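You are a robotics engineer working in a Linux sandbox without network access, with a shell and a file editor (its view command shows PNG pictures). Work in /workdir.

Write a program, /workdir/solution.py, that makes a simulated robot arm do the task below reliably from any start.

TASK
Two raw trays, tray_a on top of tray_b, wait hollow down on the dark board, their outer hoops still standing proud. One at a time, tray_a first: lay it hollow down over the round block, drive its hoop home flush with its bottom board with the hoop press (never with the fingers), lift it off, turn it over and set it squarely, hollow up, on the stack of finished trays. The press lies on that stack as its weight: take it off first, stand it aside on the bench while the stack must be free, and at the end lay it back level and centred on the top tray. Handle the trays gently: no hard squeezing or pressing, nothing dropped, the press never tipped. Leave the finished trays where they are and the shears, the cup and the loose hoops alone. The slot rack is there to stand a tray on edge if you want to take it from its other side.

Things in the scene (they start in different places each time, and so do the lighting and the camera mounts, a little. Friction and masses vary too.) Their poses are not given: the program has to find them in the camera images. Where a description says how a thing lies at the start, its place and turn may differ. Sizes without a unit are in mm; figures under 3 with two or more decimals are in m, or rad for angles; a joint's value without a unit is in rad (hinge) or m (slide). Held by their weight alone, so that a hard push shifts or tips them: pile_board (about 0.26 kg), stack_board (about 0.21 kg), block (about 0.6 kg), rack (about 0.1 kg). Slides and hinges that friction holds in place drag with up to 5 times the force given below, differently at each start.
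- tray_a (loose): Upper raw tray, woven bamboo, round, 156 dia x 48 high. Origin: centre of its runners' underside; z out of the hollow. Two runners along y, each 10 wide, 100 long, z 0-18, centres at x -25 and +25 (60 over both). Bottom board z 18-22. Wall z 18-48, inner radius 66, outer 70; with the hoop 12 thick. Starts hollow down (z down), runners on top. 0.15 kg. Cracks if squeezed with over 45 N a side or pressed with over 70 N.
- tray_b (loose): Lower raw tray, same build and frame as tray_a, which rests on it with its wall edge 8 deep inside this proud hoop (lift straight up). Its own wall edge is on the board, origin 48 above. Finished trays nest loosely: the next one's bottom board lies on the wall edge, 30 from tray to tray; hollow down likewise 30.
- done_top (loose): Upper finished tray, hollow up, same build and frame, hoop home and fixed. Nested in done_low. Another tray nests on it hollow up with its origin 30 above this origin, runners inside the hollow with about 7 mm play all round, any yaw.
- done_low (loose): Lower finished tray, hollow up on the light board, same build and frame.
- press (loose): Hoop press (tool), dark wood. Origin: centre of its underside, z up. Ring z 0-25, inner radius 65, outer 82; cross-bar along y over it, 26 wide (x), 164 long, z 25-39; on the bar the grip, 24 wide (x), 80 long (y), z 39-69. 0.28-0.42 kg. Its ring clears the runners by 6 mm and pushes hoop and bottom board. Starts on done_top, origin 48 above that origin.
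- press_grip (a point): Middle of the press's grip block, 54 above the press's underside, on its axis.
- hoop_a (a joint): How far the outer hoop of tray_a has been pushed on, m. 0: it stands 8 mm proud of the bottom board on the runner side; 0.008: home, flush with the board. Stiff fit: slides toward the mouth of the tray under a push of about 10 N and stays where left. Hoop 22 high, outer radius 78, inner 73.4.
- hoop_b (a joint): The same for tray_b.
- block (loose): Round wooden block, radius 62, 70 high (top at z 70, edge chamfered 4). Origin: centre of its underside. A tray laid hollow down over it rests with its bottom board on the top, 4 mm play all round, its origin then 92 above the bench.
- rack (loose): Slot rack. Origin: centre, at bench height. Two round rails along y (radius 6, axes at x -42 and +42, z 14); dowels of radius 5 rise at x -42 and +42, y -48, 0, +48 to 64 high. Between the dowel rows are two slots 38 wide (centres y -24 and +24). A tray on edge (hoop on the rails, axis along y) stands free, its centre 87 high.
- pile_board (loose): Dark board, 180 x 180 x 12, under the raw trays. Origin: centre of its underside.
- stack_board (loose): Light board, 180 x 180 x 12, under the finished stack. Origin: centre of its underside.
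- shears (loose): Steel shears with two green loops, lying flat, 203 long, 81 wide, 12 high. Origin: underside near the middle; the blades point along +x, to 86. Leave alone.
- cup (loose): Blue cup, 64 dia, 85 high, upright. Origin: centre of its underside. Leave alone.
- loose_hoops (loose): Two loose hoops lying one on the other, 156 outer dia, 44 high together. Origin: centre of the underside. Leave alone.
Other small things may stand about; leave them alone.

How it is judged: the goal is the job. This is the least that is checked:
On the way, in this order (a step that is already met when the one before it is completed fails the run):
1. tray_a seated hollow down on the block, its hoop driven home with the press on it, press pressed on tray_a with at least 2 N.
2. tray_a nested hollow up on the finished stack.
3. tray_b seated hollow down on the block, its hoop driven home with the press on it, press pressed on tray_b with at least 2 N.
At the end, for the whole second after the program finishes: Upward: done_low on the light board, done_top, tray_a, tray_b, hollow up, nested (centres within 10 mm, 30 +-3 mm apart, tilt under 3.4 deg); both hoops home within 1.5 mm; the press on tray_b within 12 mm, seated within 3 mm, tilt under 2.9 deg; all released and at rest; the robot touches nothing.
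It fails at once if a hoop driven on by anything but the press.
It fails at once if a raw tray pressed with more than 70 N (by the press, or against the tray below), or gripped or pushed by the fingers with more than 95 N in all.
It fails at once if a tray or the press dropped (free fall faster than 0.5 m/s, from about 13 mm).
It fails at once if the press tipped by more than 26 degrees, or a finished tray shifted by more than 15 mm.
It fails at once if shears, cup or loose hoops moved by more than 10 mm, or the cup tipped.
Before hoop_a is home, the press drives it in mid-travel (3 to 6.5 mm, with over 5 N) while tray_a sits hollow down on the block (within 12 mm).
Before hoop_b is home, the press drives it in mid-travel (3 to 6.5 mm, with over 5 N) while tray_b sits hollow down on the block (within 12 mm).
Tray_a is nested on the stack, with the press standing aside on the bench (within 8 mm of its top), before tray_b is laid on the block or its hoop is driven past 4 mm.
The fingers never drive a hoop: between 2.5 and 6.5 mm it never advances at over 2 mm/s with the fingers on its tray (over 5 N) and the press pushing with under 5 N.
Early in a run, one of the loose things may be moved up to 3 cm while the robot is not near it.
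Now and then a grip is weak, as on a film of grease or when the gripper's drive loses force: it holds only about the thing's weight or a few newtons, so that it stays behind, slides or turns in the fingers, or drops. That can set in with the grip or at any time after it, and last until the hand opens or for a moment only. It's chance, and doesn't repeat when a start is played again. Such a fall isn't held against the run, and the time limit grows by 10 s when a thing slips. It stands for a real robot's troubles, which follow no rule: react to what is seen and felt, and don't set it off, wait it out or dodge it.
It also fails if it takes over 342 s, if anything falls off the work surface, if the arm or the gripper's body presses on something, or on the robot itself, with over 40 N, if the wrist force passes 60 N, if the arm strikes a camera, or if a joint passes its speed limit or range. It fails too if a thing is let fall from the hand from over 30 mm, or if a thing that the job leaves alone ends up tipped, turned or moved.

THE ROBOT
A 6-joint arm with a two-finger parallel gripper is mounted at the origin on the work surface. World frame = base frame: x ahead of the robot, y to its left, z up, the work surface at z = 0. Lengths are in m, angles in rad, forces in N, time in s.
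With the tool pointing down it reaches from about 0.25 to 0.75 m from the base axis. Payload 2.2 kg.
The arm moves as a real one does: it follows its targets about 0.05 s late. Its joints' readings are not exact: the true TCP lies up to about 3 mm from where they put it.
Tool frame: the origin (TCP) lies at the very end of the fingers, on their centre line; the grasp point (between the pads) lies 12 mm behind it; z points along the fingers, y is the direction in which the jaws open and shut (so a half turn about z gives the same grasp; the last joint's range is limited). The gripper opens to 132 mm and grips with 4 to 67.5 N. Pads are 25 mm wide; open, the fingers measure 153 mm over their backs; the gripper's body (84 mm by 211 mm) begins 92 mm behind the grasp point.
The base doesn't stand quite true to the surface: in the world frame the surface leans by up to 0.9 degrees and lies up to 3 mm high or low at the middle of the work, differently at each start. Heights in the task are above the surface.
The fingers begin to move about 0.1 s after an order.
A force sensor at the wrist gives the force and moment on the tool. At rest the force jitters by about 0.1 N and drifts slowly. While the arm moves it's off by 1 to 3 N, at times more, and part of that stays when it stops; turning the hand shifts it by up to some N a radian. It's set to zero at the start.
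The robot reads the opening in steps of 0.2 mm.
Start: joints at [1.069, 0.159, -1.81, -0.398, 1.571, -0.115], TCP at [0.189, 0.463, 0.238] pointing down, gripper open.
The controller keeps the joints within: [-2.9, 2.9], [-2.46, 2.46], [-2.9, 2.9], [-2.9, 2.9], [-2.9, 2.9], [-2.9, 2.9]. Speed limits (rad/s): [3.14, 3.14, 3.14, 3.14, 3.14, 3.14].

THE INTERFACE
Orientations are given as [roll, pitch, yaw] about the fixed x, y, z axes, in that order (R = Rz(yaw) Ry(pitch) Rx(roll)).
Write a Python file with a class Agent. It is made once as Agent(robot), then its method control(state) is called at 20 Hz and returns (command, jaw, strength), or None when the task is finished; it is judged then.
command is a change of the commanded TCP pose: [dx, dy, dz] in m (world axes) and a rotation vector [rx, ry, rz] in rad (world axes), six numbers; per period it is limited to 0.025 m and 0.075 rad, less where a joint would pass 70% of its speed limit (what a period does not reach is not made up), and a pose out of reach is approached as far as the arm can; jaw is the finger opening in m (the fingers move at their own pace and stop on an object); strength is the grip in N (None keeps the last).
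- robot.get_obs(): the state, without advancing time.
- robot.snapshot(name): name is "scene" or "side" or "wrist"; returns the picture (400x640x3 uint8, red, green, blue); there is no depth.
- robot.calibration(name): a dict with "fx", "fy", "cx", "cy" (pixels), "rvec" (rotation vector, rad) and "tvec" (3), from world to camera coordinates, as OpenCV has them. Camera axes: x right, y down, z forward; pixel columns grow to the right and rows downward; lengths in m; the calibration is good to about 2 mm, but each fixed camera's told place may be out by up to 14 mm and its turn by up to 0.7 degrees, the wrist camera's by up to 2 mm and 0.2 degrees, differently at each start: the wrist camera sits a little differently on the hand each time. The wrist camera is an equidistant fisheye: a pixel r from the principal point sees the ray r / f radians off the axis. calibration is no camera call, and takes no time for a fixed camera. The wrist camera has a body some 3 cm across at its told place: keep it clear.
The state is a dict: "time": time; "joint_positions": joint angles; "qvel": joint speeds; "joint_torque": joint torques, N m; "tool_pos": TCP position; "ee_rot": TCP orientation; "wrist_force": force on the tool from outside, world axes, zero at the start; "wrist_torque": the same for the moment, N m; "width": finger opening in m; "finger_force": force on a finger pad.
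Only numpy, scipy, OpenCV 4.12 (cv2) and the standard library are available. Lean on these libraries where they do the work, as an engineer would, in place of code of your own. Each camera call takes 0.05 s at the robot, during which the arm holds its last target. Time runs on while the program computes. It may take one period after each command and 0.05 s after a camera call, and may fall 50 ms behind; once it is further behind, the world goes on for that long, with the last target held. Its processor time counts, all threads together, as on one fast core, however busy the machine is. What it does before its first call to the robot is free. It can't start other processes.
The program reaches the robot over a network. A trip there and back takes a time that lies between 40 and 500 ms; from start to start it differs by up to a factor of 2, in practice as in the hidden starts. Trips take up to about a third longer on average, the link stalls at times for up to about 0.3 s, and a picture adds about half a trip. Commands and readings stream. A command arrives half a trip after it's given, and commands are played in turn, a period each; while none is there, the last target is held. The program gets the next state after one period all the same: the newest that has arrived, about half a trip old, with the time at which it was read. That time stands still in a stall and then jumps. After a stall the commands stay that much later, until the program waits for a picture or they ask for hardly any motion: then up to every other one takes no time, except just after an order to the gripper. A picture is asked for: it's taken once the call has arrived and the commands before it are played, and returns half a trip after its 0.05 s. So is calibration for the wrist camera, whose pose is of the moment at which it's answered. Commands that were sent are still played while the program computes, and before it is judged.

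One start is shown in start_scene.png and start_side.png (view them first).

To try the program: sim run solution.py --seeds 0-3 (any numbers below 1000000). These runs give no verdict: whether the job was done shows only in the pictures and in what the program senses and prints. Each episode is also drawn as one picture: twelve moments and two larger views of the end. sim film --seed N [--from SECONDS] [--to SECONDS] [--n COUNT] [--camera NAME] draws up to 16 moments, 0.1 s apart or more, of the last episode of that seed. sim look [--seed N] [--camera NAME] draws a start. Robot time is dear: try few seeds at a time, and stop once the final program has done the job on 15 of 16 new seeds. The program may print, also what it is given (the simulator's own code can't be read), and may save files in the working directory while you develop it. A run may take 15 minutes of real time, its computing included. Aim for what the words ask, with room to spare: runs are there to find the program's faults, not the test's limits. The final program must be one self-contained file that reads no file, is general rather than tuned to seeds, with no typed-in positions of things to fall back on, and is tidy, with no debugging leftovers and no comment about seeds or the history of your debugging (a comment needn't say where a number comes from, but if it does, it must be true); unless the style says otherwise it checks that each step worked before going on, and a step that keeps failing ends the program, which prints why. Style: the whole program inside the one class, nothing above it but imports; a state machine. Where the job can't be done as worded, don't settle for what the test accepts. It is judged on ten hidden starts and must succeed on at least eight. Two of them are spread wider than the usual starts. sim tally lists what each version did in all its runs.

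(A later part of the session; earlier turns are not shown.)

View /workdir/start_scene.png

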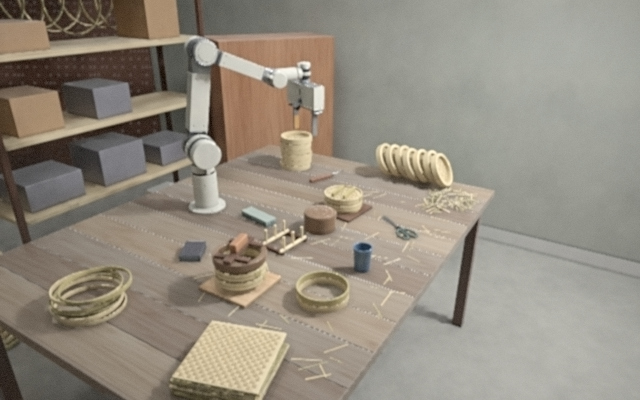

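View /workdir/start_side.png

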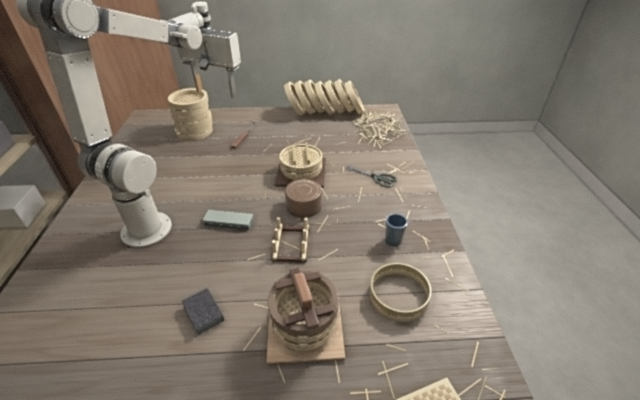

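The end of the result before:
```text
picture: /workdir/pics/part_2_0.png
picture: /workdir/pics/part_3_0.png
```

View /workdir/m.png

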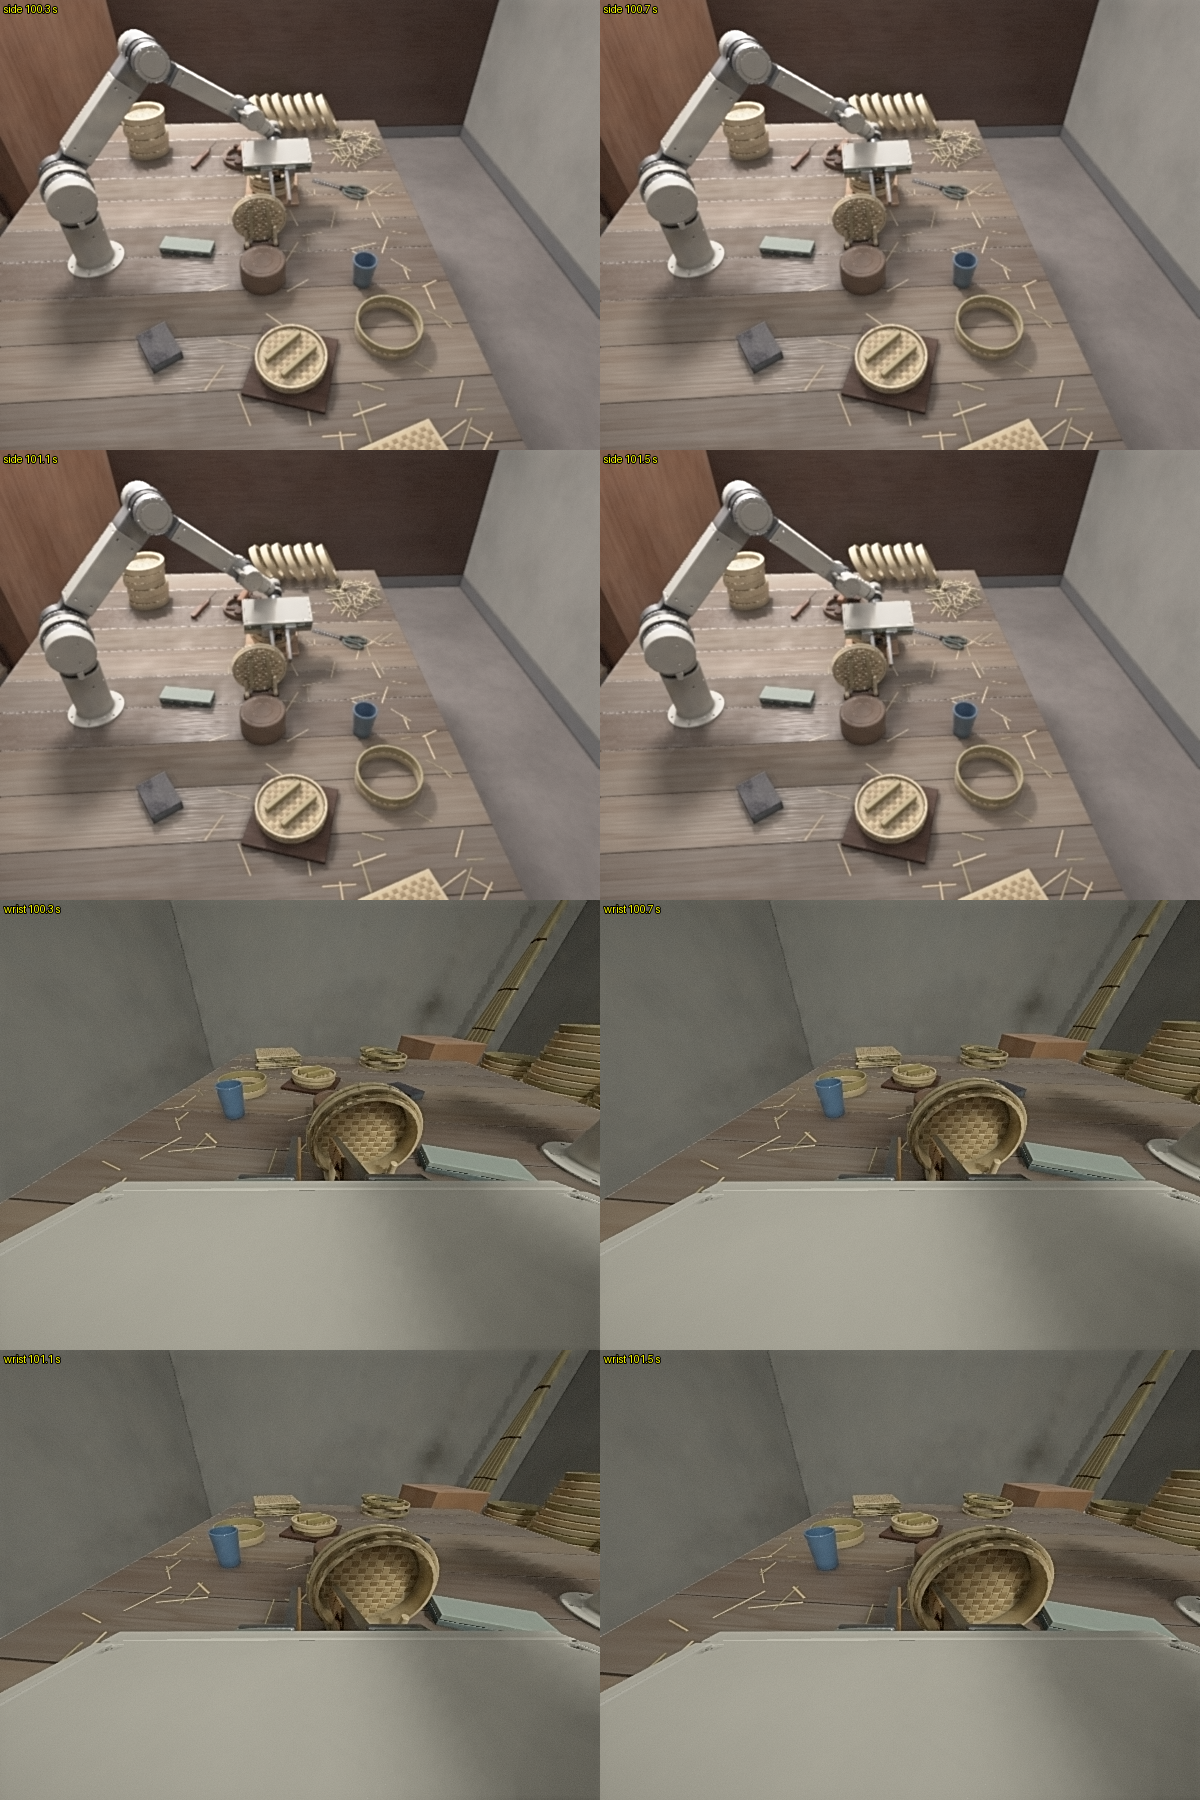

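```bash
cd /workdir; cp solution.py dev/v1.py; cat > dev/mid.txt <<'E'
    def __init__(self, robot):
        cv2.setNumThreads(1)
        self.robot = robot
        self.at = {}                # poses of press, block, rack, cup, pile, stack (its top tray), tray
        self.levels = {}            # points of the bench, found by touch
        self.plane = np.zeros(3)    # bench height and slopes
        self.done = 0               # trays nested so far
        self.home = False           # the hoop of the tray in work is home
        self.parked = False         # the press stands aside
        self.stack_seen = False     # the stack's pose is fresh
        self.thing = None           # what is being handled: "press" or "tray"
        self.grip = None            # by which part
        self.held = None            # its pose in the tool frame while it is in the hand
        self.jaw, self.strength = 0.02, 10
        self.trips = []             # network round trips measured
        self.failed = None          # the state that failed last
        self.failures = Counter()
        self.machine = self.run()

    def control(self, state):
        self.state = state
        command = next(self.machine, None)
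        return None if command is None else (command, self.jaw, self.strength)

    def run(self):
        state = self.start
        while state:
            try:
                state = yield from state()
            except self.Fault as fault:
                print(f"{self.state['time']:.0f} s, {state.__name__}: {fault}")
                self.failures[state, self.done] += 1
                if self.failures[state, self.done] >= self.MAX_TRIES:
                    print(f"Stopping: {state.__name__} keeps failing ({fault}).")
                    return
                self.failed, state = state, self.recover
        print("Finished: both trays are on the stack, under the press.")

    def check(self, condition, complaint):
        if not condition:
            raise self.Fault(complaint)

    def note(self, *a):
        pass

    # ------------------------------------------------------------------ states

    def next_job(self):
        """The state that follows from how things lie now."""
        if self.done == 2:
            return self.replace_press
        if self.on_block() and not self.home:
            return self.drive_hoop
        if not self.parked:
            return self.park_press
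        tray = self.at["tray"]
        if self.home and tray[2, 2] > -0.4:
            return self.nest_tray
        if self.on_block() and abs(tray[:3, 1] @ self.at["rack"][:3, 1]) > 0.9:
            return self.rack_tray
        return self.lay_tray

    def start(self):
        """Read the lens and the camera's place on the hand."""
        self.target = self.tool()
        lens = yield from self.settle()
        self.focal, self.principal = np.array([[lens["fx"], lens["fy"]], [lens["cx"], lens["cy"]]])
        camera = self.pose(lens["tvec"])
        camera[:3, :3] = Rotation.from_rotvec(lens["rvec"]).as_matrix()
        self.mount = np.linalg.inv(camera @ self.tool())
        return self.survey

    def survey(self):
        """Sweep the camera over the bench and find everything roughly."""
        self.overview = []
        for x, y, yaw in self.SWEEP:
            yield from self.move(self.pose((x, y, 0.34), "zx", (yaw, np.pi)))
            self.overview.append((yield from self.look()))
        self.target[:3, 3] = self.state["tool_pos"]
        for name, height in (("rack", 0), ("block", 0), ("pile", self.PILE_TOP),
                             ("press", self.STACK_TOP + self.TRAY_HEIGHT)):
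            self.at[name], support = self.search(name, self.overview, height, *self.REACH)
            self.check(support > 0.25, f"the {name} is not seen")
        grid, maps, _ = self.plan_view(self.overview, *self.BENCH, 0.06)
        bluest = cv2.blur(maps[..., self.RED], (15, 15)).argmin()
        self.at["cup"] = self.lying(grid.reshape(-1, 3)[bluest], 0, 0)
        self.at["stack"] = self.lying(self.at["press"][:2, 3], self.STACK_TOP, 0)
        self.at["tray"] = self.at["pile"]
        self.spot = self.free_spot()
        return self.calibrate

    def calibrate(self):
        """Two looks at the press, the hand turned between them, correct the camera's told place."""
        T = self.at["press"]
        yaw = self.angles(T @ self.choose(self.press_grasps(), T))[0]
        views = []
        for turn in (np.copysign(1.6, np.arctan2(T[1, 3], T[0, 3]) - yaw), 0):
            views.append((yield from self.look_down(T, yaw + turn)))
            T = self.find_again("press", T, views[-1])
        a, b = (self.fit("press", T, [view], self.SEATED)[0][:2, 3] for view in views)
        error = np.linalg.solve((views[0]["tool"] - views[1]["tool"])[:2, :2], a - b)
        self.note("mount", error * 1000, {k: (v[:2, 3] * 1000).round().tolist() for k, v in self.at.items()})
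        self.check(np.linalg.norm(error) < 0.006, "the two looks at the press disagree")
        self.mount[:2, 3] -= error
        self.at["press"], self.at["stack"] = T, self.shifted(T, -self.UP * self.TRAY_HEIGHT)
        return self.park_press

    def park_press(self):
        """Stand the press aside on the bench."""
        if self.held is None:
            yield from self.take_press()
            self.learn_bench("stack", self.at["press"], self.stack_height() + self.TRAY_HEIGHT)
        goal = self.lying(self.spot, 0, self.carry_yaw(self.spot))
        yield from self.carry(goal)
        yield from self.lower(goal, doubt=0.004 if "spot" in self.levels else 0.009)
        self.learn_bench("spot", self.at["press"], 0)
        yield from self.release()
        self.parked = True
        return self.next_job()

    def lay_tray(self):
        """Take the tray by its runners and lay it over the block, runners in line with the rack."""
        if self.held is None:
            self.thing, T = "tray", self.at["tray"]
            self.check(T[2, 2] < 0.3, "the raw tray lies with its runners underneath")
            view = yield from self.look_down(T, self.angles(T @ self.choose(self.runner_grasps(), T))[0])
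            T = self.at["tray"] = self.find_again(self.kind(), T, view)
            yield from self.take_from_above(self.choose(self.runner_grasps(), T), "runners")
            if np.linalg.norm((T - self.at["pile"])[:2, 3]) < 0.04 and self.learn_bench(
                    "pile", self.at["tray"], self.PILE_TOP - self.done * self.TRAY_PITCH):
                self.at["pile"] = T
        yaw = self.nearest_yaw(self.yaw_of(self.at["rack"]), self.yaw_of(self.at["tray"]))
        goal = self.lying(self.at["block"][:2, 3], self.ON_BLOCK, yaw, down=True)
        aside = min((s * goal[:3, 0] for s in (-0.155, 0.155)),
                    key=lambda d: abs(np.linalg.norm(goal[:2, 3] + d[:2]) - 0.42))
        view = yield from self.carry(goal, aside)
        block, support = self.fit_block(self.at["block"], [view])
        self.check(support > 0.4, "the block is not seen")
        self.at["block"] = block
        yield from self.lower(self.lying(block[:2, 3], self.ON_BLOCK, yaw, down=True), entry=0.026)
        self.learn_bench("block", self.at["tray"], self.ON_BLOCK)
        yield from self.release()
        view = yield from self.look_down(self.at["tray"])
        self.at["tray"], support = self.fit(self.kind(), self.at["tray"], [view], self.SEATED)
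        self.check(support > 0.45 and self.on_block(), "the tray is not seated on the block")
        return self.next_job()

    def drive_hoop(self):
        """Push the press down on the hoop until the hoop has slid to its stop."""
        if self.held is None:
            yield from self.take_press()
        xy = self.at["tray"][:2, 3]
        goal = self.lying(xy, self.ON_BLOCK - 0.010, self.carry_yaw(xy))
        yield from self.carry(goal)
        yield from self.lower(goal, entry=0.010, give=0.008)
        start = self.tool()
        top = start[2, 3] + max(goal[2, 3] - self.at["press"][2, 3], 0)
        drag, deepest = [], top - start[2, 3]
        while True:
            depth, force = top - self.state["tool_pos"][2], self.state["wrist_force"]
            if depth > deepest + 0.0003:
                deepest = depth
                drag.append(force[2])
            stopped = len(drag) > 2 and depth > 0.0065 and force[2] > np.median(drag) + 10
            if stopped or np.linalg.norm(force) > self.MAX_PUSH or self.target[2, 3] < top - 0.03:
                break
            drift = (start[:3, 3] - self.state["tool_pos"]) * (1, 1, 0) * 0.3 / self.delay()
            speed = self.creep() * (0.8 if force[2] < 35 else 0.35)
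            yield from self.advance(drift - self.UP * speed)
        self.note("pressed", depth * 1000, (start[2, 3] - self.state["tool_pos"][2]) * 1000, np.array(drag[::3]), force, (self.state["tool_pos"] - start[:3, 3]) * 1000)
        yield from self.move(start, 0.02)
        self.check(0.0065 < depth < 0.016, f"the hoop is not home ({depth * 1000:.1f} mm down)")
        self.home = True
        return self.park_press

    def rack_tray(self):
        """First quarter turn: lift the tray off the block and stand it on edge in the rack."""
        if self.held is None:
            if not self.stack_seen:
                yield from self.look_at_stack()
            self.thing, T = "tray", self.at["tray"]
            self.slot = self.choose_slot()
            mouth = (self.at["rack"] @ self.slot)[:3, 2]
            view = yield from self.look_down(T, np.arctan2(-mouth[1], -mouth[0]))
            T, support = self.fit("tray", T, [view], self.SEATED)
            self.check(support > 0.45, "the tray is not seen on the block")
            self.at["tray"] = T @ self.pose(axes="z", angles=(np.pi * (T[:3, 1] @ mouth < 0),))
            yield from self.take_from_above(self.runner_grasp(np.pi / 4), "runners")
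        view = yield from self.carry(self.at["rack"] @ self.slot)
        self.at["rack"] = self.find_again("rack", self.lying(self.at["rack"][:2, 3], 0, self.yaw_of(self.at["rack"])), view)
        yield from self.lower(self.at["rack"] @ self.slot, entry=0.045, doubt=0.006)
        yield from self.release()
        return self.nest_tray

    def nest_tray(self):
        """Second quarter turn: take the tray by its rim and set it hollow up on the stack."""
        if self.held is None:
            if not self.stack_seen:
                yield from self.look_at_stack()
            yield from self.take_by_rim()
        goal = self.nest_pose()
        aside = (self.at["rack"] - goal)[:3, 3] * (1, 1, 0)
        yield from self.carry(goal, 0.16 * aside / np.linalg.norm(aside))
        yield from self.lower(goal, entry=0.018, doubt=0.007)
        yield from self.release()
        view = yield from self.look_down(goal)
        T, support = self.fit("stack", goal, [view])
        miss = (T - goal)[:3, 3]
        self.check(support > 0.45 and np.hypot(*miss[:2]) < 0.007 and abs(miss[2]) < 0.007,
                   "the tray is not nested squarely")
        self.done, self.home, self.stack_seen = self.done + 1, False, True
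        self.at["stack"] = self.lying(T[:2, 3], self.stack_height(), 0)
        self.at["tray"] = self.lying(self.at["pile"][:2, 3], self.PILE_TOP - self.TRAY_PITCH,
                                     self.yaw_of(self.at["pile"]), down=True)
        return self.next_job()

    def replace_press(self):
        """Lay the press back on top of the stack."""
        if self.held is None:
            if not self.stack_seen:
                yield from self.look_at_stack()
            yield from self.take_press()
        xy = self.at["stack"][:2, 3]
        goal = self.lying(xy, self.stack_height() + self.TRAY_HEIGHT, self.carry_yaw(xy))
        yield from self.carry(goal)
        yield from self.lower(goal)
        yield from self.release()
        view = yield from self.look_down(goal)
        T, support = self.fit("press", goal, [view])
        self.check(support > 0.45 and np.linalg.norm((T - goal)[:2, 3]) < 0.006,
                   "the press is not centred on the stack")
        return None

    def recover(self):
        """Get clear, find out where things are now, and take up the job from there."""
        yield from self.settle()
        self.target = self.tool()
        if self.thing is None:
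            return self.survey
        if self.held is not None and self.holding():
            yield from self.move(self.shifted(self.target, self.UP * 0.02), 0.04)
            if self.failed != self.recover and self.failures[self.failed, self.done] % 2:
                return self.failed
            if self.failed == self.rack_tray:
                return self.lay_tray
            yield from self.set_down()
        last_seen = self.at[self.thing] if self.held is None else self.last_held
        yield from self.release()
        yield from self.move(self.shifted(self.target, self.UP * max(0.24 - self.target[2, 3], 0)), 0.25)
        self.stack_seen = False
        yield from self.locate(last_seen)
        if self.thing == "press" and self.done < 2 and self.on_block():
            if np.linalg.norm((self.at["press"] - self.at["tray"])[:2, 3]) > 0.1:
                self.thing = "tray"
                yield from self.locate(self.at["tray"])
        return self.next_job()

    # ------------------------------------------------------------------ looking

    def kind(self):
        return "press" if self.thing == "press" else "tray" if self.home else "raw"

    def stack_height(self):
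        return self.STACK_TOP + self.done * self.TRAY_PITCH

    def on_block(self):
        T = self.at["tray"]
        return (np.linalg.norm((T - self.at["block"])[:2, 3]) < 0.009 and T[2, 2] < -0.99
                and abs(self.height(T) - self.ON_BLOCK) < 0.007)

    def look(self):
        yield from self.wait(0.25)
        image = self.robot.snapshot("wrist")
        self.state = self.robot.get_obs()
        return self.make_view(image, self.tool(), self.state["width"])

    def look_down(self, T, yaw=None):
        """A picture with the camera straight above a thing."""
        if yaw is None:
            yaw = self.easy_yaw(T[:2, 3], 2.2)
        above = self.pose(self.middle(T), "zx", (yaw, np.pi)) @ self.pose((-0.04, 0.01, -0.115))
        yield from self.travel(self.within_reach(above))
        return (yield from self.look())

    def find_again(self, kind, T, view):
        """A thing's pose from a close picture; one that lies level may have been moved a little."""
        if abs(T[2, 2]) > 0.999:
            found, support = self.search(kind, [view], self.height(T), T[:2, 3] - 0.045, T[:2, 3] + 0.045, 1)
            found = found @ self.pose(axes="z", angles=(np.pi * (found[:3, 1] @ T[:3, 1] < 0),))
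            found, support = max((found, support), self.fit(kind, T, [view]), key=lambda f: f[1])
        else:
            found, support = self.fit(kind, T, [view])
        self.check(support > 0.4, f"the {kind} is not where it was")
        return found

    def look_at_stack(self):
        """Refresh the stack's pose, unless something lies on it."""
        T = self.lying(self.at["stack"][:2, 3], self.stack_height(), 0)
        if all(np.linalg.norm((self.at[name] - T)[:2, 3]) > 0.12 for name in ("press", "tray")):
            view = yield from self.look_down(T)
            self.at["stack"] = self.lying(self.find_again("stack", T, view)[:2, 3], self.stack_height(), 0)
            self.stack_seen = True

    def locate(self, near):
        """Find the handled thing, however it lies, around the pose it was last known in."""
        yaw, views = self.easy_yaw(near[:2, 3], 1.6), []
        for height, reach in ((0.26, 0.13), (0.36, 0.3)):
            for x, y in ((-0.04, 0.12), (-0.04, -0.1), (0.04, 0.01)):
                above = self.pose((*near[:2, 3], height), "zx", (yaw, np.pi)) @ self.pose((x, y, 0))
                yield from self.move(self.within_reach(above))
                views.append((yield from self.look()))
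            finder = self.find_press if self.thing == "press" else self.find_tray
            T, support = finder(views[-3:], near[:2, 3] - reach, near[:2, 3] + reach)
            self.note("located", T[:3, 3] * 1000, T[:3, 2], support)
            if support > 0.45:
                break
        self.check(support > 0.35, f"the {self.thing} cannot be found")
        self.at[self.thing] = T
        for name in ("block", "rack"):
            xy = self.at[name][:2, 3]
            found, support = self.search(name, views, 0, xy - 0.08, xy + 0.08, 1)
            if support > 0.55:
                self.at[name] = found

    # ------------------------------------------------------------------ handling

    def holding(self):
        return self.state["width"] > self.GRIPS[self.grip][0] - 0.009

    def take_press(self):
        self.thing, T = "press", self.at["press"]
        view = yield from self.look_down(T, self.angles(T @ self.choose(self.press_grasps(), T))[0])
        T = self.at["press"] = self.find_again("press", T, view)
        self.parked = False
        yield from self.take_from_above(self.choose(self.press_grasps(), T), "press")

    def take_from_above(self, grasp, grip):
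        """Feel for the face on which the gripped part stands, back off a little and close."""
        self.grip, self.jaw = grip, self.GRIPS[grip][1]
        T = self.at[self.thing]
        out = T[:3, 2] * (1 if grip == "press" else -1)
        yield from self.travel(self.shifted(T @ grasp, out * 0.045))
        yield from self.move(self.shifted(T @ grasp, out * 0.005), 0.06, guard=8)
        yield from self.feel(-out, 0.015)
        error = (self.state["tool_pos"] - (T @ grasp)[:3, 3]) @ out
        self.note("touch", error * 1000)
        T = self.at[self.thing] = self.shifted(T, out * error)
        yield from self.move(self.shifted(T @ grasp, out * 0.0025), 0.012)
        yield from self.close()

    def take_by_rim(self):
        """Pinch wall and hoop, one finger inside the hollow."""
        self.thing, self.grip, self.jaw = "tray", "rim", self.GRIPS["rim"][1]
        T = self.at["tray"]
        yaw, pitch, _ = self.angles(T @ self.choose(self.rim_grasps(T), T))
        facing = self.pose(self.middle(T), "zyx", (yaw, 0.55 * pitch, np.pi)) @ self.pose((-0.02, 0, -0.15))
        yield from self.travel(self.within_reach(facing))
        views = [(yield from self.look())]
        T, support = self.best_fit("tray", self.leanings(T, (0.15,), 4), views, self.FREE)
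        self.check(support > 0.45, "the tray does not stand where it was left")
        grasp, back = self.choose(self.rim_grasps(T), T), self.pose((0, 0, -self.RUN_UP))
        self.at["tray"] = T
        yield from self.travel(T @ grasp @ back)
        views.append((yield from self.look()))
        T = self.at["tray"] = self.fit("tray", T, views, self.FREE, spans=(0.005, 0.004, 0.003))[0]
        yield from self.move(T @ grasp, 0.04, guard=8)
        yield from self.close()

    def close(self):
        """Meet the part softly, then squeeze."""
        width, _, force = self.GRIPS[self.grip]
        self.strength = 10
        for self.jaw in np.linspace(self.jaw, width - 0.004, 8):
            yield np.zeros(6)
        self.jaw, self.strength = 0.0, force
        yield from self.wait(0.25)
        yield from self.settle()
        self.note("grip", self.state["width"], self.state["finger_force"])
        self.check(abs(self.state["width"] - width) < 0.005, "the fingers missed their hold")
        self.held = np.linalg.inv(self.tool()) @ self.at[self.thing]
        self.last_held = self.at[self.thing]
        yield from self.move(self.shifted(self.target, self.UP * 0.005), 0.015)

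    def release(self):
        self.held = None
        if self.grip:
            self.jaw = max(self.GRIPS[self.grip][1], self.state["width"])
        yield from self.wait(0.4)
        yield from self.move(self.target @ self.pose((0, 0, -0.005)), 0.015)
        yield from self.move(self.within_reach(self.target @ self.pose((0, 0, -0.032))), 0.1)

    def carry(self, goal, aside=(0, 0, 0)):
        """Bring the held thing over (or beside) its goal and see how it sits in the hand."""
        for _ in range(3):
            self.check(self.clearance(goal @ np.linalg.inv(self.held), fingers=False) > 0.003,
                       f"the {self.thing} cannot be put in place as it is held")
            tool = self.shifted(goal, aside) @ np.linalg.inv(self.held)
            yield from self.travel(self.within_reach(tool), descend=False)
            view = yield from self.look()
            before, self.held = self.held, self.fit_held(view)
            self.note("held", (self.held - before)[:3, 3] * 1000, np.degrees(self.turn_between(before, self.held)))
            if np.linalg.norm(self.turn_between(before, self.held)) < 0.15:
                self.hide(view, view["tool"] @ self.held, self.hull())
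                return view
        raise self.Fault(f"the {self.thing} keeps turning in the fingers")

    def lower(self, goal, entry=0.0, doubt=0.004, give=0.0):
        """Lower the held thing until it rests at its goal.

        entry: length of the last stretch, where it passes close to other things; doubt: how well
        the height is known; give: how much lower it may rightly come to rest.
        """
        tool = goal @ np.linalg.inv(self.held)
        if np.linalg.norm((tool - self.target)[:2, 3]) > 0.01:
            yield from self.travel(tool, descend=False)
        yield from self.move(self.shifted(tool, self.UP * (entry + doubt + 0.004)), 0.12, guard=10)
        yield from self.move(self.shifted(tool, self.UP * doubt), 5 * self.creep(), guard=6)
        yield from self.feel(-self.UP, 2 * doubt + give + 0.005)
        self.at[self.thing] = self.tool() @ self.held
        self.note("landed", (self.at[self.thing] - goal)[:3, 3] * 1000)
        yield self.step(self.shifted(self.target, self.UP * (self.state["tool_pos"][2] - self.target[2, 3])))

    def set_down(self):
        """Put the held thing on bare bench, as level as the hand allows."""
        T, xy = self.target @ self.held, self.free_spot()
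        goal = self.lying(xy, 0, self.yaw_of(T))
        if self.grip == "runners":
            goal = self.lying(xy, self.TRAY_HEIGHT, self.yaw_of(T), down=True)
        if self.clearance(goal @ np.linalg.inv(self.held), fingers=False) < 0:
            goal = self.shifted(T, (*xy, 0.05) - self.middle(T))
        yield from self.travel(goal @ np.linalg.inv(self.held), descend=False)
        yield from self.feel(-self.UP, self.target[2, 3], pace=3)
        self.last_held = self.tool() @ self.held
        yield self.step(self.tool())

    def feel(self, direction, distance, pace=1):
        """Creep along until the wrist feels a touch."""
        yield from self.settle()
        free, start = self.state["wrist_force"], self.target[:3, 3]
        while (free - self.state["wrist_force"]) @ direction < self.TOUCH:
            self.check((self.target[:3, 3] - start) @ direction < distance, "nothing is felt where it should be")
            yield from self.advance(direction * self.creep() * pace)

    # ------------------------------------------------------------------ planning

    def easy_yaw(self, xy, limit):
        """The hand's present yaw, kept within a limit of the arm's bearing at a place."""
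        bearing = np.arctan2(xy[1], xy[0])
        return np.clip(self.angles(self.target)[0], bearing - limit, bearing + limit)

    def carry_yaw(self, xy):
        return self.yaw_of(self.target @ self.held) + self.easy_yaw(xy, 1.4) - self.angles(self.target)[0]

    def press_grasps(self):
        """Tool poses in the press's frame: over the grip's ends, fingertips on the cross-bar."""
        return [self.pose((0, 0, 0.039), "zx", (a, np.pi)) for a in (0, np.pi)]

    def runner_grasp(self, lean):
        """Over both runners, leaning to the tray's +y, fingertips on the bottom board."""
        return self.pose((0, 0.006 * np.sin(lean), 0.018 - 0.0125 * np.sin(lean)), "xz", (lean, -np.pi / 2))

    def runner_grasps(self):
        return [self.pose(axes="z", angles=(a,)) @ self.runner_grasp(lean)
                for a, lean in product((0, np.pi), (0, np.pi / 8, np.pi / 4))]

    def rim_grasps(self, T):
        """On the rim, leaning along it; for a steep tray only where the jaws lie level."""
        places = np.arctan2(-T[2, 0], T[2, 1]) + np.arange(0, 2 * np.pi, np.pi if T[2, 2] < 0.7 else np.pi / 4)
        leans = np.radians(np.arange(-45, 46, 5) if T[2, 2] < 0.7 else (-20, 0, 20))
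        return [self.pose(axes="z", angles=(place,))
                @ self.pose((0.0715, -0.010 * np.sin(lean), 0.025 + 0.0125 * abs(np.sin(lean))),
                            "xz", (np.pi - lean, flip * np.pi / 2))
                for place, lean, flip in product(places, leans, (-1, 1))]

    def grasp_cost(self, T, grasp):
        """Prefers a grasp square to the thing, with room around the hand and easy joint angles."""
        tool = T @ grasp
        q = self.joints(tool)
        if tool[2, 2] > -0.32 or tool[2, 0] < -0.75 or q is None:
            return np.inf
        room = min(self.clearance(tool), self.clearance(tool @ self.pose((0, 0, -self.RUN_UP))))
        if room < 0:
            return np.inf
        return (10 * (1 - abs(grasp[2, 2])) + 200 * max(0.014 - room, 0) + max(abs(q[5]) - 1.7, 0)
                + 4 * max(abs(q[2]) - 2.3, 0) + 0.05 * abs(q - self.state["joint_positions"]).max())

    def choose(self, grasps, T):
        grasp = min(grasps, key=lambda g: self.grasp_cost(T, g))
        self.check(self.grasp_cost(T, grasp) < np.inf, "no grasp is free and within reach")
        return grasp

    def choose_slot(self):
        """The tray's pose in the rack's frame that leaves most room for taking it by the rim."""
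        def cost(slot):
            T = self.lying(self.at["rack"][:2, 3], 0, self.yaw_of(self.at["rack"])) @ slot
            return (self.grasp_cost(T, self.runner_grasp(np.pi / 4))
                    + min(self.grasp_cost(T, grasp) for grasp in self.rim_grasps(T)))
        return min((self.pose((0, y, 0.087), "zx", (a, np.pi / 2)) @ self.pose((0, 0, -0.033))
                    for y, a in product((-0.024, 0.024), (0, np.pi))), key=cost)

    def nest_pose(self):
        """The held tray nested on the stack, at the yaw that takes least turning."""
        def cost(goal):
            q = self.joints(self.shifted(goal, self.UP * 0.06) @ np.linalg.inv(self.held))
            if q is None:
                return np.inf
            turn = np.linalg.norm(self.turn_between(self.target @ self.held, goal))
            return turn + 3 * max(abs(q[5]) - 2.3, 0) + 5 * max(0.8 - abs(q[2]), 0)
        return min((self.lying(self.at["stack"][:2, 3], self.stack_height() + self.TRAY_PITCH, yaw)
                    for yaw in np.arange(0, 2 * np.pi, 0.1)), key=cost)

    def obstacles(self, without):
        """Standing things as rows of x, y, radius, top."""
        rows = []
        for name, radius, top in (("block", 0.062, 0.070), ("rack", 0.075, 0.064), ("cup", 0.065, 0.085),
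                                  ("stack", 0.08, self.stack_height() + self.TRAY_HEIGHT),
                                  ("pile", 0.08, 0.012 if self.done else 0.060)):
            xy = self.at[name][:2, 3]
            rows.append((*xy, radius, self.bench(xy) + top))
        for name, top in (("tray", 0.03), ("press", 0.04)):
            if name != without:
                x, y, z = self.middle(self.at[name])
                rows.append((x, y, 0.082, z + min(top + 0.08 * np.hypot(*self.at[name][:2, 2]), 0.08)))
        return np.array(rows)

    def clearance(self, tool, fingers=True):
        """Least distance of hand, camera and wrist from standing things and low clutter."""
        q = self.joints(tool)
        if q is None:
            return -1.0
        wrist = self.apply(tool, (0, 0, -self.LINKS[5]))
        link = self.pose(wrist, "zy", (q[0], q[1] - q[2] + q[3]))
        body = self.apply(tool, self.box_points(*self.BODY, 7))
        balls = np.vstack([np.c_[body, np.zeros(len(body))], np.r_[wrist, 0.06],
                           np.r_[(tool @ self.mount)[:3, 3], 0.03],
                           np.r_[self.apply(link, (0, 0, -self.LINKS[3])), 0.06]])
        low = (balls[:, 2] - balls[:, 3]).min() - 0.045
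        if fingers:     # these may come much closer to things than the rest
            balls = np.vstack([balls, np.c_[self.apply(tool, [(0, -0.025, 0), (0, 0.025, 0)]), [-0.014] * 2]])
        things = self.obstacles(without=self.thing or "press")
        beside = np.linalg.norm(balls[:, None, :2] - things[:, :2], axis=2) - things[:, 2]
        return min(low, (np.maximum(beside, balls[:, 2:3] - things[:, 3]).min(1) - balls[:, 3]).min())

    def hull(self):
        """Points around the handled thing, in its frame."""
        rims = ((84, 0), (84, 40)) if self.thing == "press" else ((60, 0), (80, 14), (78, 48))
        a = np.linspace(0, 2 * np.pi, 24, endpoint=False)
        return np.vstack([np.c_[r * np.cos(a), r * np.sin(a), z + 0 * a] for r, z in rims]) / 1000

    def free_spot(self):
        """Bare bench near block and stack, out of the rack's way and not behind pile or stack."""
        grid, maps, seen = self.plan_view(self.overview, *self.BENCH, 0.01)
        odd = (abs(maps[..., self.RED]) > 0.11) | (maps[..., self.YELLOW] > 0.09) | ~seen
        odd = cv2.morphologyEx(odd.astype(np.uint8), cv2.MORPH_OPEN, np.ones((3, 3), np.uint8))
        room = cv2.distanceTransform(1 - odd, cv2.DIST_L2, 5).ravel() * self.CELL
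        spots = grid.reshape(-1, 3)[:, :2]
        away = {name: np.linalg.norm(spots - T[:2, 3], axis=1) for name, T in self.at.items()}
        room = np.minimum(room, np.min(list(away.values()), 0) - 0.1)
        radius = np.linalg.norm(spots, axis=1)
        cost = (away["block"] + 0.5 * away["stack"] + 0.5 * radius + 30 * (0.13 - room).clip(0)
                + 3 * (0.3 - away["rack"]).clip(0) + 100 * ((radius < 0.32) | (radius > 0.66)))
        self.note("spot", room[cost.argmin()], spots[cost.argmin()])
        return spots[cost.argmin()]

E
cat > dev/motion.txt <<'E'
    def within_reach(self, tool):
        """The pose, drawn toward the middle of the arm's range as far as it takes."""
        for _ in range(20):
            q = self.joints(tool)
            if q is not None and 0.45 < -q[2] < 2.6:
                break
            radius = np.hypot(*tool[:2, 3])
            tool = self.shifted(tool, tool[:3, 3] * (1, 1, 0) * np.copysign(0.01 / radius, self.MID_REACH - radius))
        return tool

    def delay(self):
        """Time from a command to the reading that shows its effect."""
        return np.median(self.trips) + 0.12

    def creep(self):
        """The speed at which a touch is overrun by less than a millimetre."""
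        return 0.0009 / self.delay()

    def step(self, goal):
        if self.held is not None:
            self.check(self.holding(), f"the {self.thing} slipped out of the fingers")
            self.last_held = self.tool() @ self.held
        command = np.r_[goal[:3, 3] - self.target[:3, 3], self.turn_between(self.target, goal)]
        self.target = goal
        return command

    def advance(self, velocity):
        """One period of motion; stands still for as long as the readings stall."""
        time = self.state["time"]
        yield self.step(self.shifted(self.target, velocity * self.PERIOD))
        while self.state["time"] == time:
            yield np.zeros(6)

    def wait(self, seconds):
        for _ in range(round(seconds / self.PERIOD)):
            yield np.zeros(6)

    def settle(self):
        """Wait until all commands are played and the readings have caught up."""
        yield from self.wait(0.15)
        before = self.state["time"]
        lens = self.robot.calibration("wrist")
        self.state = self.robot.get_obs()
        self.trips.append(self.state["time"] - before)
        return lens

    def between(self, start, goal):
        """The straight way from one tool pose to another, turning about the held thing's middle."""
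        pivot = np.zeros(3) if self.held is None else self.middle(self.held)
        a, b = (np.r_[self.apply(T, pivot), self.angles(T)] for T in (start, goal))

        def way(u):
            x = a + u * (b - a)
            return self.pose(x[:3], "zyx", x[3:]) @ self.pose(-pivot)
        return way

    def move(self, goal, speed=0.45, guard=18):
        """A smooth straight move, given up if the wrist force grows by more than `guard`."""
        way = self.between(self.target, goal)
        poses = [way(u) for u in np.linspace(0, 1, 11)]
        q = [self.joints(T) for T in poses]
        self.check(all(x is not None for x in q), "the way is out of reach")
        pairs = list(zip(poses, poses[1:]))
        pace = 1.0 if self.held is None else 0.8
        time = 10 * max(abs(np.diff(q, axis=0)).max() / (1.7 * pace),
                        max(np.linalg.norm(self.turn_between(a, b)) for a, b in pairs) / (1.4 * pace),
                        max(np.linalg.norm((b - a)[:3, 3]) for a, b in pairs) / speed)
        ramp = np.hanning(int(np.clip(time * 30, 4, 10 if speed > 0.03 else 4)) + 2)[1:-1]
        rate = np.convolve(np.ones(int(time / self.PERIOD) + 1), ramp)
        before = self.state["wrist_force"]
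        for u in np.cumsum(rate) / rate.sum():
            force = self.state["wrist_force"]
            self.check(np.linalg.norm(force - before) < guard
                       or np.linalg.norm(force) < np.linalg.norm(before) + guard / 2, "something is in the way")
            yield self.step(way(u))

    def travel(self, goal, descend=True):
        """Up, across and down, clear of everything that stands along the way."""
        empty = self.held is None
        load = self.box_points((0, 0, 0), (0.013, 0.06, 0), 3) if empty else self.apply(self.held, self.hull())
        points = np.vstack([load, self.box_points(*self.BODY, 3)])
        things = self.obstacles(without=None if empty else self.thing)
        way = self.between(self.target, goal)
        swept = np.array([self.apply(way(u), points) for u in np.linspace(0, 1, 15)])
        near = np.linalg.norm(swept[:, :, None, :2] - things[:, :2], axis=3) < things[:, 2] + 0.03
        need = (np.where(near, things[:, 3], 0).max(2).clip(0.045) + 0.02 - swept[..., 2]).max(1)
        u = np.linspace(0, 1, len(need))
        first, last = linprog((1, 1), -np.c_[1 - u, u], -need).x
        if first > 0.001:
            yield from self.move(self.shifted(self.target, self.UP * first), 0.3 if empty else 0.1)
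        yield from self.move(self.shifted(goal, self.UP * last), 0.45 if empty else 0.3)
        if descend and last > 0:
            yield from self.move(goal, 0.15)

E
cat > dev/find.txt <<'E'

    def best_fit(self, kind, guesses, views, slack, good=0.75, **options):
        """The best of the fits from several guesses; stops at the first good one."""
        best = guesses[0], 0.0
        for guess in guesses:
            best = max(best, self.fit(kind, guess, views, slack, **options), key=lambda f: f[1])
            if best[1] > good:
                break
        return best

    def leanings(self, T, tilts, count):
        """The pose itself, and tipped about its middle by each tilt in several directions."""
        c = self.middle(T)
        return [T] + [self.pose(c, "zxz", (a, tilt, -a)) @ self.shifted(T, -c)
                      for tilt, a in product(tilts, np.linspace(0, 2 * np.pi, count, endpoint=False))]

    def fit_held(self, view):
        """Pose of the held thing in the tool frame, allowing that it slid or turned in the fingers."""
        self.check(self.holding(), f"the {self.thing} slipped out of the fingers")
        tool, kind, rim = view["tool"], self.kind(), self.grip == "rim"
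        T = tool @ self.held
        rock = 0.2 if rim else 0.003
        guesses = [T] + [self.shifted(T, -self.UP * d) for d in (0.008, 0.016)]
        guesses += [tool @ self.pose(axes=axis, angles=(sign * a,)) @ self.held
                    for a, sign, axis in product((0.15, 0.3, 0.5, 0.7, 0.9), (-1, 1), "xy" if rim else "y")]
        loose, support = self.best_fit(kind, guesses, [view], (0.01, 0.0003, 0.005, rock, 0.2, rock),
                                       good=0.7, about=tool)
        self.check(support > 0.4, f"the {self.thing} is not seen in the hand")
        unmoved = np.linalg.norm((loose - T)[:3, 3]) < 0.005 and np.linalg.norm(self.turn_between(T, loose)) < 0.05
        if unmoved and not rim:     # depth and tilt are then known better from the touch
            loose = self.fit(kind, T, [view], (0.01, 0.01, 0.0001, 0.001, 0.001, 0.005), about=tool)[0]
        return np.linalg.inv(tool) @ loose

    def find_press(self, views, low, high):
        """Find the press at any height, level or leaning: (pose, support)."""
        starts = [self.search("press", views, height, low, high, 1) for height in np.arange(0, 0.16, 0.03)]
        starts = [T for T, _ in sorted(starts, key=lambda f: -f[1])]
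        guesses = starts + [T for start in starts[:2] for T in self.leanings(start, (0.35,), 6)[1:]]
        return self.best_fit("press", guesses, views, self.FREE, good=0.6, spans=self.WIDE)

    def find_tray(self, views, low, high):
        """Find the tray in work, whichever way up it lies or leans: (pose, support)."""
        x, y, z = np.meshgrid(np.arange(low[0], high[0], 0.008), np.arange(low[1], high[1], 0.008),
                              np.arange(0.02, 0.16, 0.012))
        points = np.stack([x, y, z], -1).reshape(len(x), -1, 3)
        depths = []
        for view in views:      # how far each point lies inside a patch of bamboo colour
            patch = (cv2.blur(view["maps"][..., self.YELLOW], (5, 5)) > 0.07) | (view["mask"] == 0)
            pixels = self.project(view, points)
            inside = cv2.distanceTransform(patch.astype(np.uint8), cv2.DIST_L2, 5) * view["mask"]
            depths.append(cv2.remap(inside, pixels, None, cv2.INTER_LINEAR) / self.focal[0]
                          * np.linalg.norm(points - view["camera"][:3, 3], axis=2))
        points, score = points.reshape(-1, 3), np.sqrt(depths).sum(0).ravel()
        score[self.in_other_trays(points, 0.075)] = 0
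        found = [(self.at["tray"], 0.0)]
        for _ in range(3):
            centre = points[score.argmax()]
            score[np.linalg.norm((points - centre)[:, :2], axis=1) < 0.06] = 0
            guesses = self.leanings(self.pose(centre - self.UP * 0.03), (0.45, 0.95, 1.45), 6)
            disc = self.best_fit("disc", guesses, views, self.FREE, spans=self.WIDE)[0]
            T, support = self.fit(self.kind(), self.which_way_up(disc, views), views, self.FREE)
            board = self.apply(T, self.box_points((0, 0, 0.02), (0.04, 0.04, 0)))[None]
            solid = np.mean([np.mean((maps[..., self.YELLOW] > 0.05) | ~seen)
                             for maps, seen in (self.sample(view, board) for view in views)])
            if solid > 0.8 and not self.in_other_trays(self.middle(T)[None], 0.04)[0]:
                found.append((T, support))
                if support > 0.55:
                    break
        return max(found, key=lambda f: f[1])

    def in_other_trays(self, points, radius):
        """Which points lie within the finished stack or the raw tray still waiting."""
        inside = False
        for name, top in (("stack", self.stack_height() + 0.046), ("pile", 0 if self.done else 0.048)):
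            xy = self.at[name][:2, 3]
            inside |= (np.linalg.norm(points[:, :2] - xy, axis=1) < radius) & (points[:, 2] < self.bench(xy) + top)
        return inside

    def which_way_up(self, disc, views):
        """The tray's pose from its bare outline, by whether and where the greenish runners show."""
        eye = np.mean([view["camera"][:3, 3] for view in views], 0)
        flip = self.pose((0, 0, 0.06), "y", (np.pi,))
        if disc[:3, 2] @ (eye - self.middle(disc)) > 0:
            disc = disc @ flip
        lines = np.array([[(x, y, 0.002) for y in np.linspace(-0.04, 0.04, 17)]
                          for x in (-0.025, 0.025, -0.043, 0, 0.043)])
        best, least = disc @ flip, 0.02
        for side, yaw in product((disc, disc @ flip), np.arange(0, np.pi, np.pi / 24)):
            T, contrast = side @ self.pose(axes="z", angles=(yaw,)), []
            for view in views:
                ray = self.middle(T) - view["camera"][:3, 3]
                maps, seen = self.sample(view, self.apply(T, lines))
                if T[:3, 2] @ ray > 0.2 * np.linalg.norm(ray) and seen.mean() > 0.9:
                    green = np.median(maps[..., self.GREEN], axis=1)
                    contrast.append(green[:2].min() - green[2:].mean())
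            if contrast and np.mean(contrast) > least:
                best, least = T, np.mean(contrast)
        return best
E
python3 - <<'E'
s=open('dev/v1.py').read()
def cut(s,a,b,new): 
    i=s.index(a);j=s.index(b,i);return s[:i]+new+s[j:]
def rep(a,b):
    global s
    assert a in s,a
    s=s.replace(a,b)
bar='    # ------------------------------------------------------------------ '
s=cut(s,'    def __init__',bar+'motion',open('dev/mid.txt').read())
s=cut(s,'    def step(',bar+'geometry',open('dev/motion.txt').read())
s+=open('dev/find.txt').read()
rep('from scipy.spatial','from scipy.optimize import linprog\nfrom scipy.spatial')
rep('''    MAX_TRIES = 4
    MID_REACH = 0.45
    REACH = (0.22, -0.56), (0.70, 0.56)
    UP = np.array([0.0, 0.0, 1.0])
''','''    MAX_TRIES = 5
    TOUCH, MAX_PUSH = 2.2, 53       # wrist forces
    UP = np.array([0.0, 0.0, 1.0])

    # Corners of the area searched for the work and of the area mapped; camera stops (x, y, yaw).
    MID_REACH = 0.45
    REACH = (0.22, -0.56), (0.72, 0.56)
    BENCH = (0.05, -0.7), (0.85, 0.7)
    SWEEP = (0.27, 0.31, 0.4), (0.48, 0.18, 0.1), (0.48, -0.18, -0.1), (0.27, -0.31, -0.4)
''')
rep('''2.85, 2.78])
''','''2.85, 2.78])
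    BODY = (-0.012, 0, -0.149), (0.047, 0.106, 0.045)       # gripper's body: centre, half size
''')
rep('"rim": (0.013','"rim": (0.012')
rep('''    LEVEL = (0.03''','''    WIDE = (0.03, 0.02, 0.015, 0.01, 0.006, 0.004, 0.003)
    LEVEL = (0.03''')
rep('(5, 50, 9)','(4.3, 49.5, 9)')
rep('(77, 10.5), (78, 12)','(77.5, 10.5), (78.4, 12)')
rep('(77, 18.5), (78, 20), (78, 38), (77, 39.5)','(77.4, 18.5), (78.4, 20), (78.3, 38), (77.2, 39.5)')
rep('(78, -10), (78, 38), (77, 39.5)','(78, -10), (78.3, 38), (77.2, 39.5)')
rep('''        "press": dict(profile''','''        "disc": dict(profile=[(72, 15), (78, 20), (78, 40), (72, 45)], channel=YELLOW),
        "press": dict(profile''')
rep('''    @staticmethod
    def yaw_of(T):
        """Turn about the vertical, read from the y axis."""
        return np.arctan2(-T[0, 1], T[1, 1])
''','''    @staticmethod
    def yaw_of(T):
        """Turn about the vertical, read from the y axis."""
        return np.arctan2(-T[0, 1], T[1, 1])

    @staticmethod
    def nearest_yaw(yaw, near, period=np.pi):
        return yaw + period * round((near - yaw) / period)

    def middle(self, T):
        """Middle of a tray or of the press."""
        return self.apply(T, (0, 0, 0.03))

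    def height(self, T):
        return T[2, 3] - self.bench(T[:2, 3])
''')
rep('''above it."""
        self.levels''','''above it, if that can be so."""
        if abs(self.height(T) - height) > (0.004 if name in self.levels else 0.018) or abs(T[2, 2]) < 0.999:
            return False
        self.levels''')
rep('''rcond=None)[0]
''','''rcond=None)[0]
        return True
''')
rep("np.diag([0.1, 0.15, 0.08, 0])","np.diag([0.2, 0.08, 0.06, 0])")
rep('''        return self.YELLOW, 0.008''','''        if kind == "stack":
            return self.YELLOW, 0.040, r < 78
        return self.YELLOW, 0.008''')
rep('''            T, support = self.fit_block(T, views) if kind == "block" else self.fit(kind, T, views)
''','''            nearest = [max(views, key=lambda view: self.view_quality(view, T))]
            T, support = self.fit_block(T, nearest) if kind == "block" else self.fit(kind, T, nearest)
''')
rep('''    def outline(''','''    def view_quality(self, view, T):
        """Higher for a view that shows more of a thing's surroundings, from nearer."""
        seen = self.sample(view, self.box_points(self.middle(T), (0.07, 0.07, 0))[None])[1]
        return seen.mean() - 2 * np.linalg.norm((view["camera"] - T)[:3, 3])

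    def outline(''')
s=cut(s,'    def fit(self','    def fit_block','''    def fit(self, kind, guess, views, slack=LEVEL, about=None, spans=(0.012, 0.008, 0.005, 0.004, 0.003, 0.003)):
        """Fit the outline to the pictures: (pose, share of the outline that lies on an edge).

        slack: how far the pose may be from the guess, as three shifts and three turns in the frame
        `about` (by default world axes at the thing); spans: how far edges are sought in each round.
        """
        about = self.pose(guess[:3, 3]) if about is None else about
        local, change = np.linalg.inv(about) @ guess, np.eye(4)
        T, prior = guess, 1 / np.array(slack) ** 2
        for span in spans:
            rows = np.vstack([self.edge_offsets(kind, T, view, span) for view in views])
            if len(rows) < 25:
                return guess, 0.0
            levers = self.apply(np.linalg.inv(about), rows[:, :3]) - change[:3, 3]
            normals, offset, strength = rows[:, 3:6] @ about[:3, :3], rows[:, 6], rows[:, 7]
            J = np.c_[normals, np.cross(levers, normals)]
            back = np.r_[-change[:3, 3], self.turn_between(change, np.eye(4))]
            step = np.zeros(6)
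            for scale in (span, span / 2, span / 4, span / 4):
                w = strength / (1 + ((offset - J @ step) / scale) ** 2) / 0.002 ** 2
                step = np.linalg.solve(J.T * w @ J + np.diag(prior), J.T @ (w * offset) + prior * back)
            change[:3, 3] += step[:3]
            change[:3, :3] = Rotation.from_rotvec(step[3:]).as_matrix() @ change[:3, :3]
            T = about @ change @ local
        return T, np.mean(strength * (abs(offset - J @ step) < 0.0015))

''')
rep("return np.c_[levers, normals, offset,","return np.c_[levers + T[:3, 3], normals, offset,")
rep("point: lever, normal","point: place, normal")
open('solution.py','w').write(s)
E
cat > dev/t6.py <<'E'
from show import *
import time
A,D,view=load(0);I=[]
for i,g in((6,'press'),(9,'runners'),(15,'runners'),(26,'runners'),(17,'rim'),(28,'rim')):
    v=view(i);A.grip=g;A.state=dict(width=1);H=A.fit_held(v);T=v['tool']@H
    print(i,(H-A.held)[:3,3]*1000,np.degrees(A.turn_between(A.held,H)),np.linalg.inv(H)[:3,3]*1000,A.fit(A.kind(),T,[v],[1e-6]*6,spans=[.003])[1]);I.append(draw(A,v['im'],v,A.kind(),T))
V=[view(i) for i in(1,2,8)];A.thing='tray';xy=A.at['pile'][:2,3]
t=time.process_time();T,s=A.find_tray(V,xy-.13,xy+.13);print(T[:3,3]*1000,T[:3,2],A.yaw_of(T),s,time.process_time()-t)
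V=[view(i) for i in(0,1,3)];xy=A.at['press'][:2,3]
t=time.process_time();T,s=A.find_press(V,xy-.13,xy+.13);print(T[:3,3]*1000,T[:3,2],A.yaw_of(T),s,time.process_time()-t)
E
python3 dev/t6.py
```

```text
6 [-3.3 -0.2 -3.5] [ 0.  -5.2 -0. ] [-0.3 -0.1 35.6] 0.9024390243902439
9 [ 0.7 -0.3 -0.8] [ 0.  -4.7 -0. ] [ 0.5  1.4 18.7] 0.8320610687022901
15 [-0.2 -0.2 -0. ] [ 0. -0.  0.] [0.4 3.4 9. ] 0.8893442956300882
26 [ 2.7 -0.6  0. ] [0. 0. 0.] [ 0.5  6.1 11.1] 0.8068781255561615
17 [ 1.6 -0.  -3.9] [-0.3  2.  -0.8] [-71.3  -4.1  26.6] 0.6918815238240325
28 [-3.3 -1.6 -0.6] [ 2.2 -1.  -3.2] [71.2 -3.7 31.8] 0.7472563965900524
[ 532.  -379.1   91.1] [ 0.1  0.  -1. ] -0.15732464394319218 0.6358173531345549 0.30496992300000003
[506.8 310.5  93. ] [-0.  0.  1.] 2.8670323701562244 0.6177674496895103 0.2595520609999997
```

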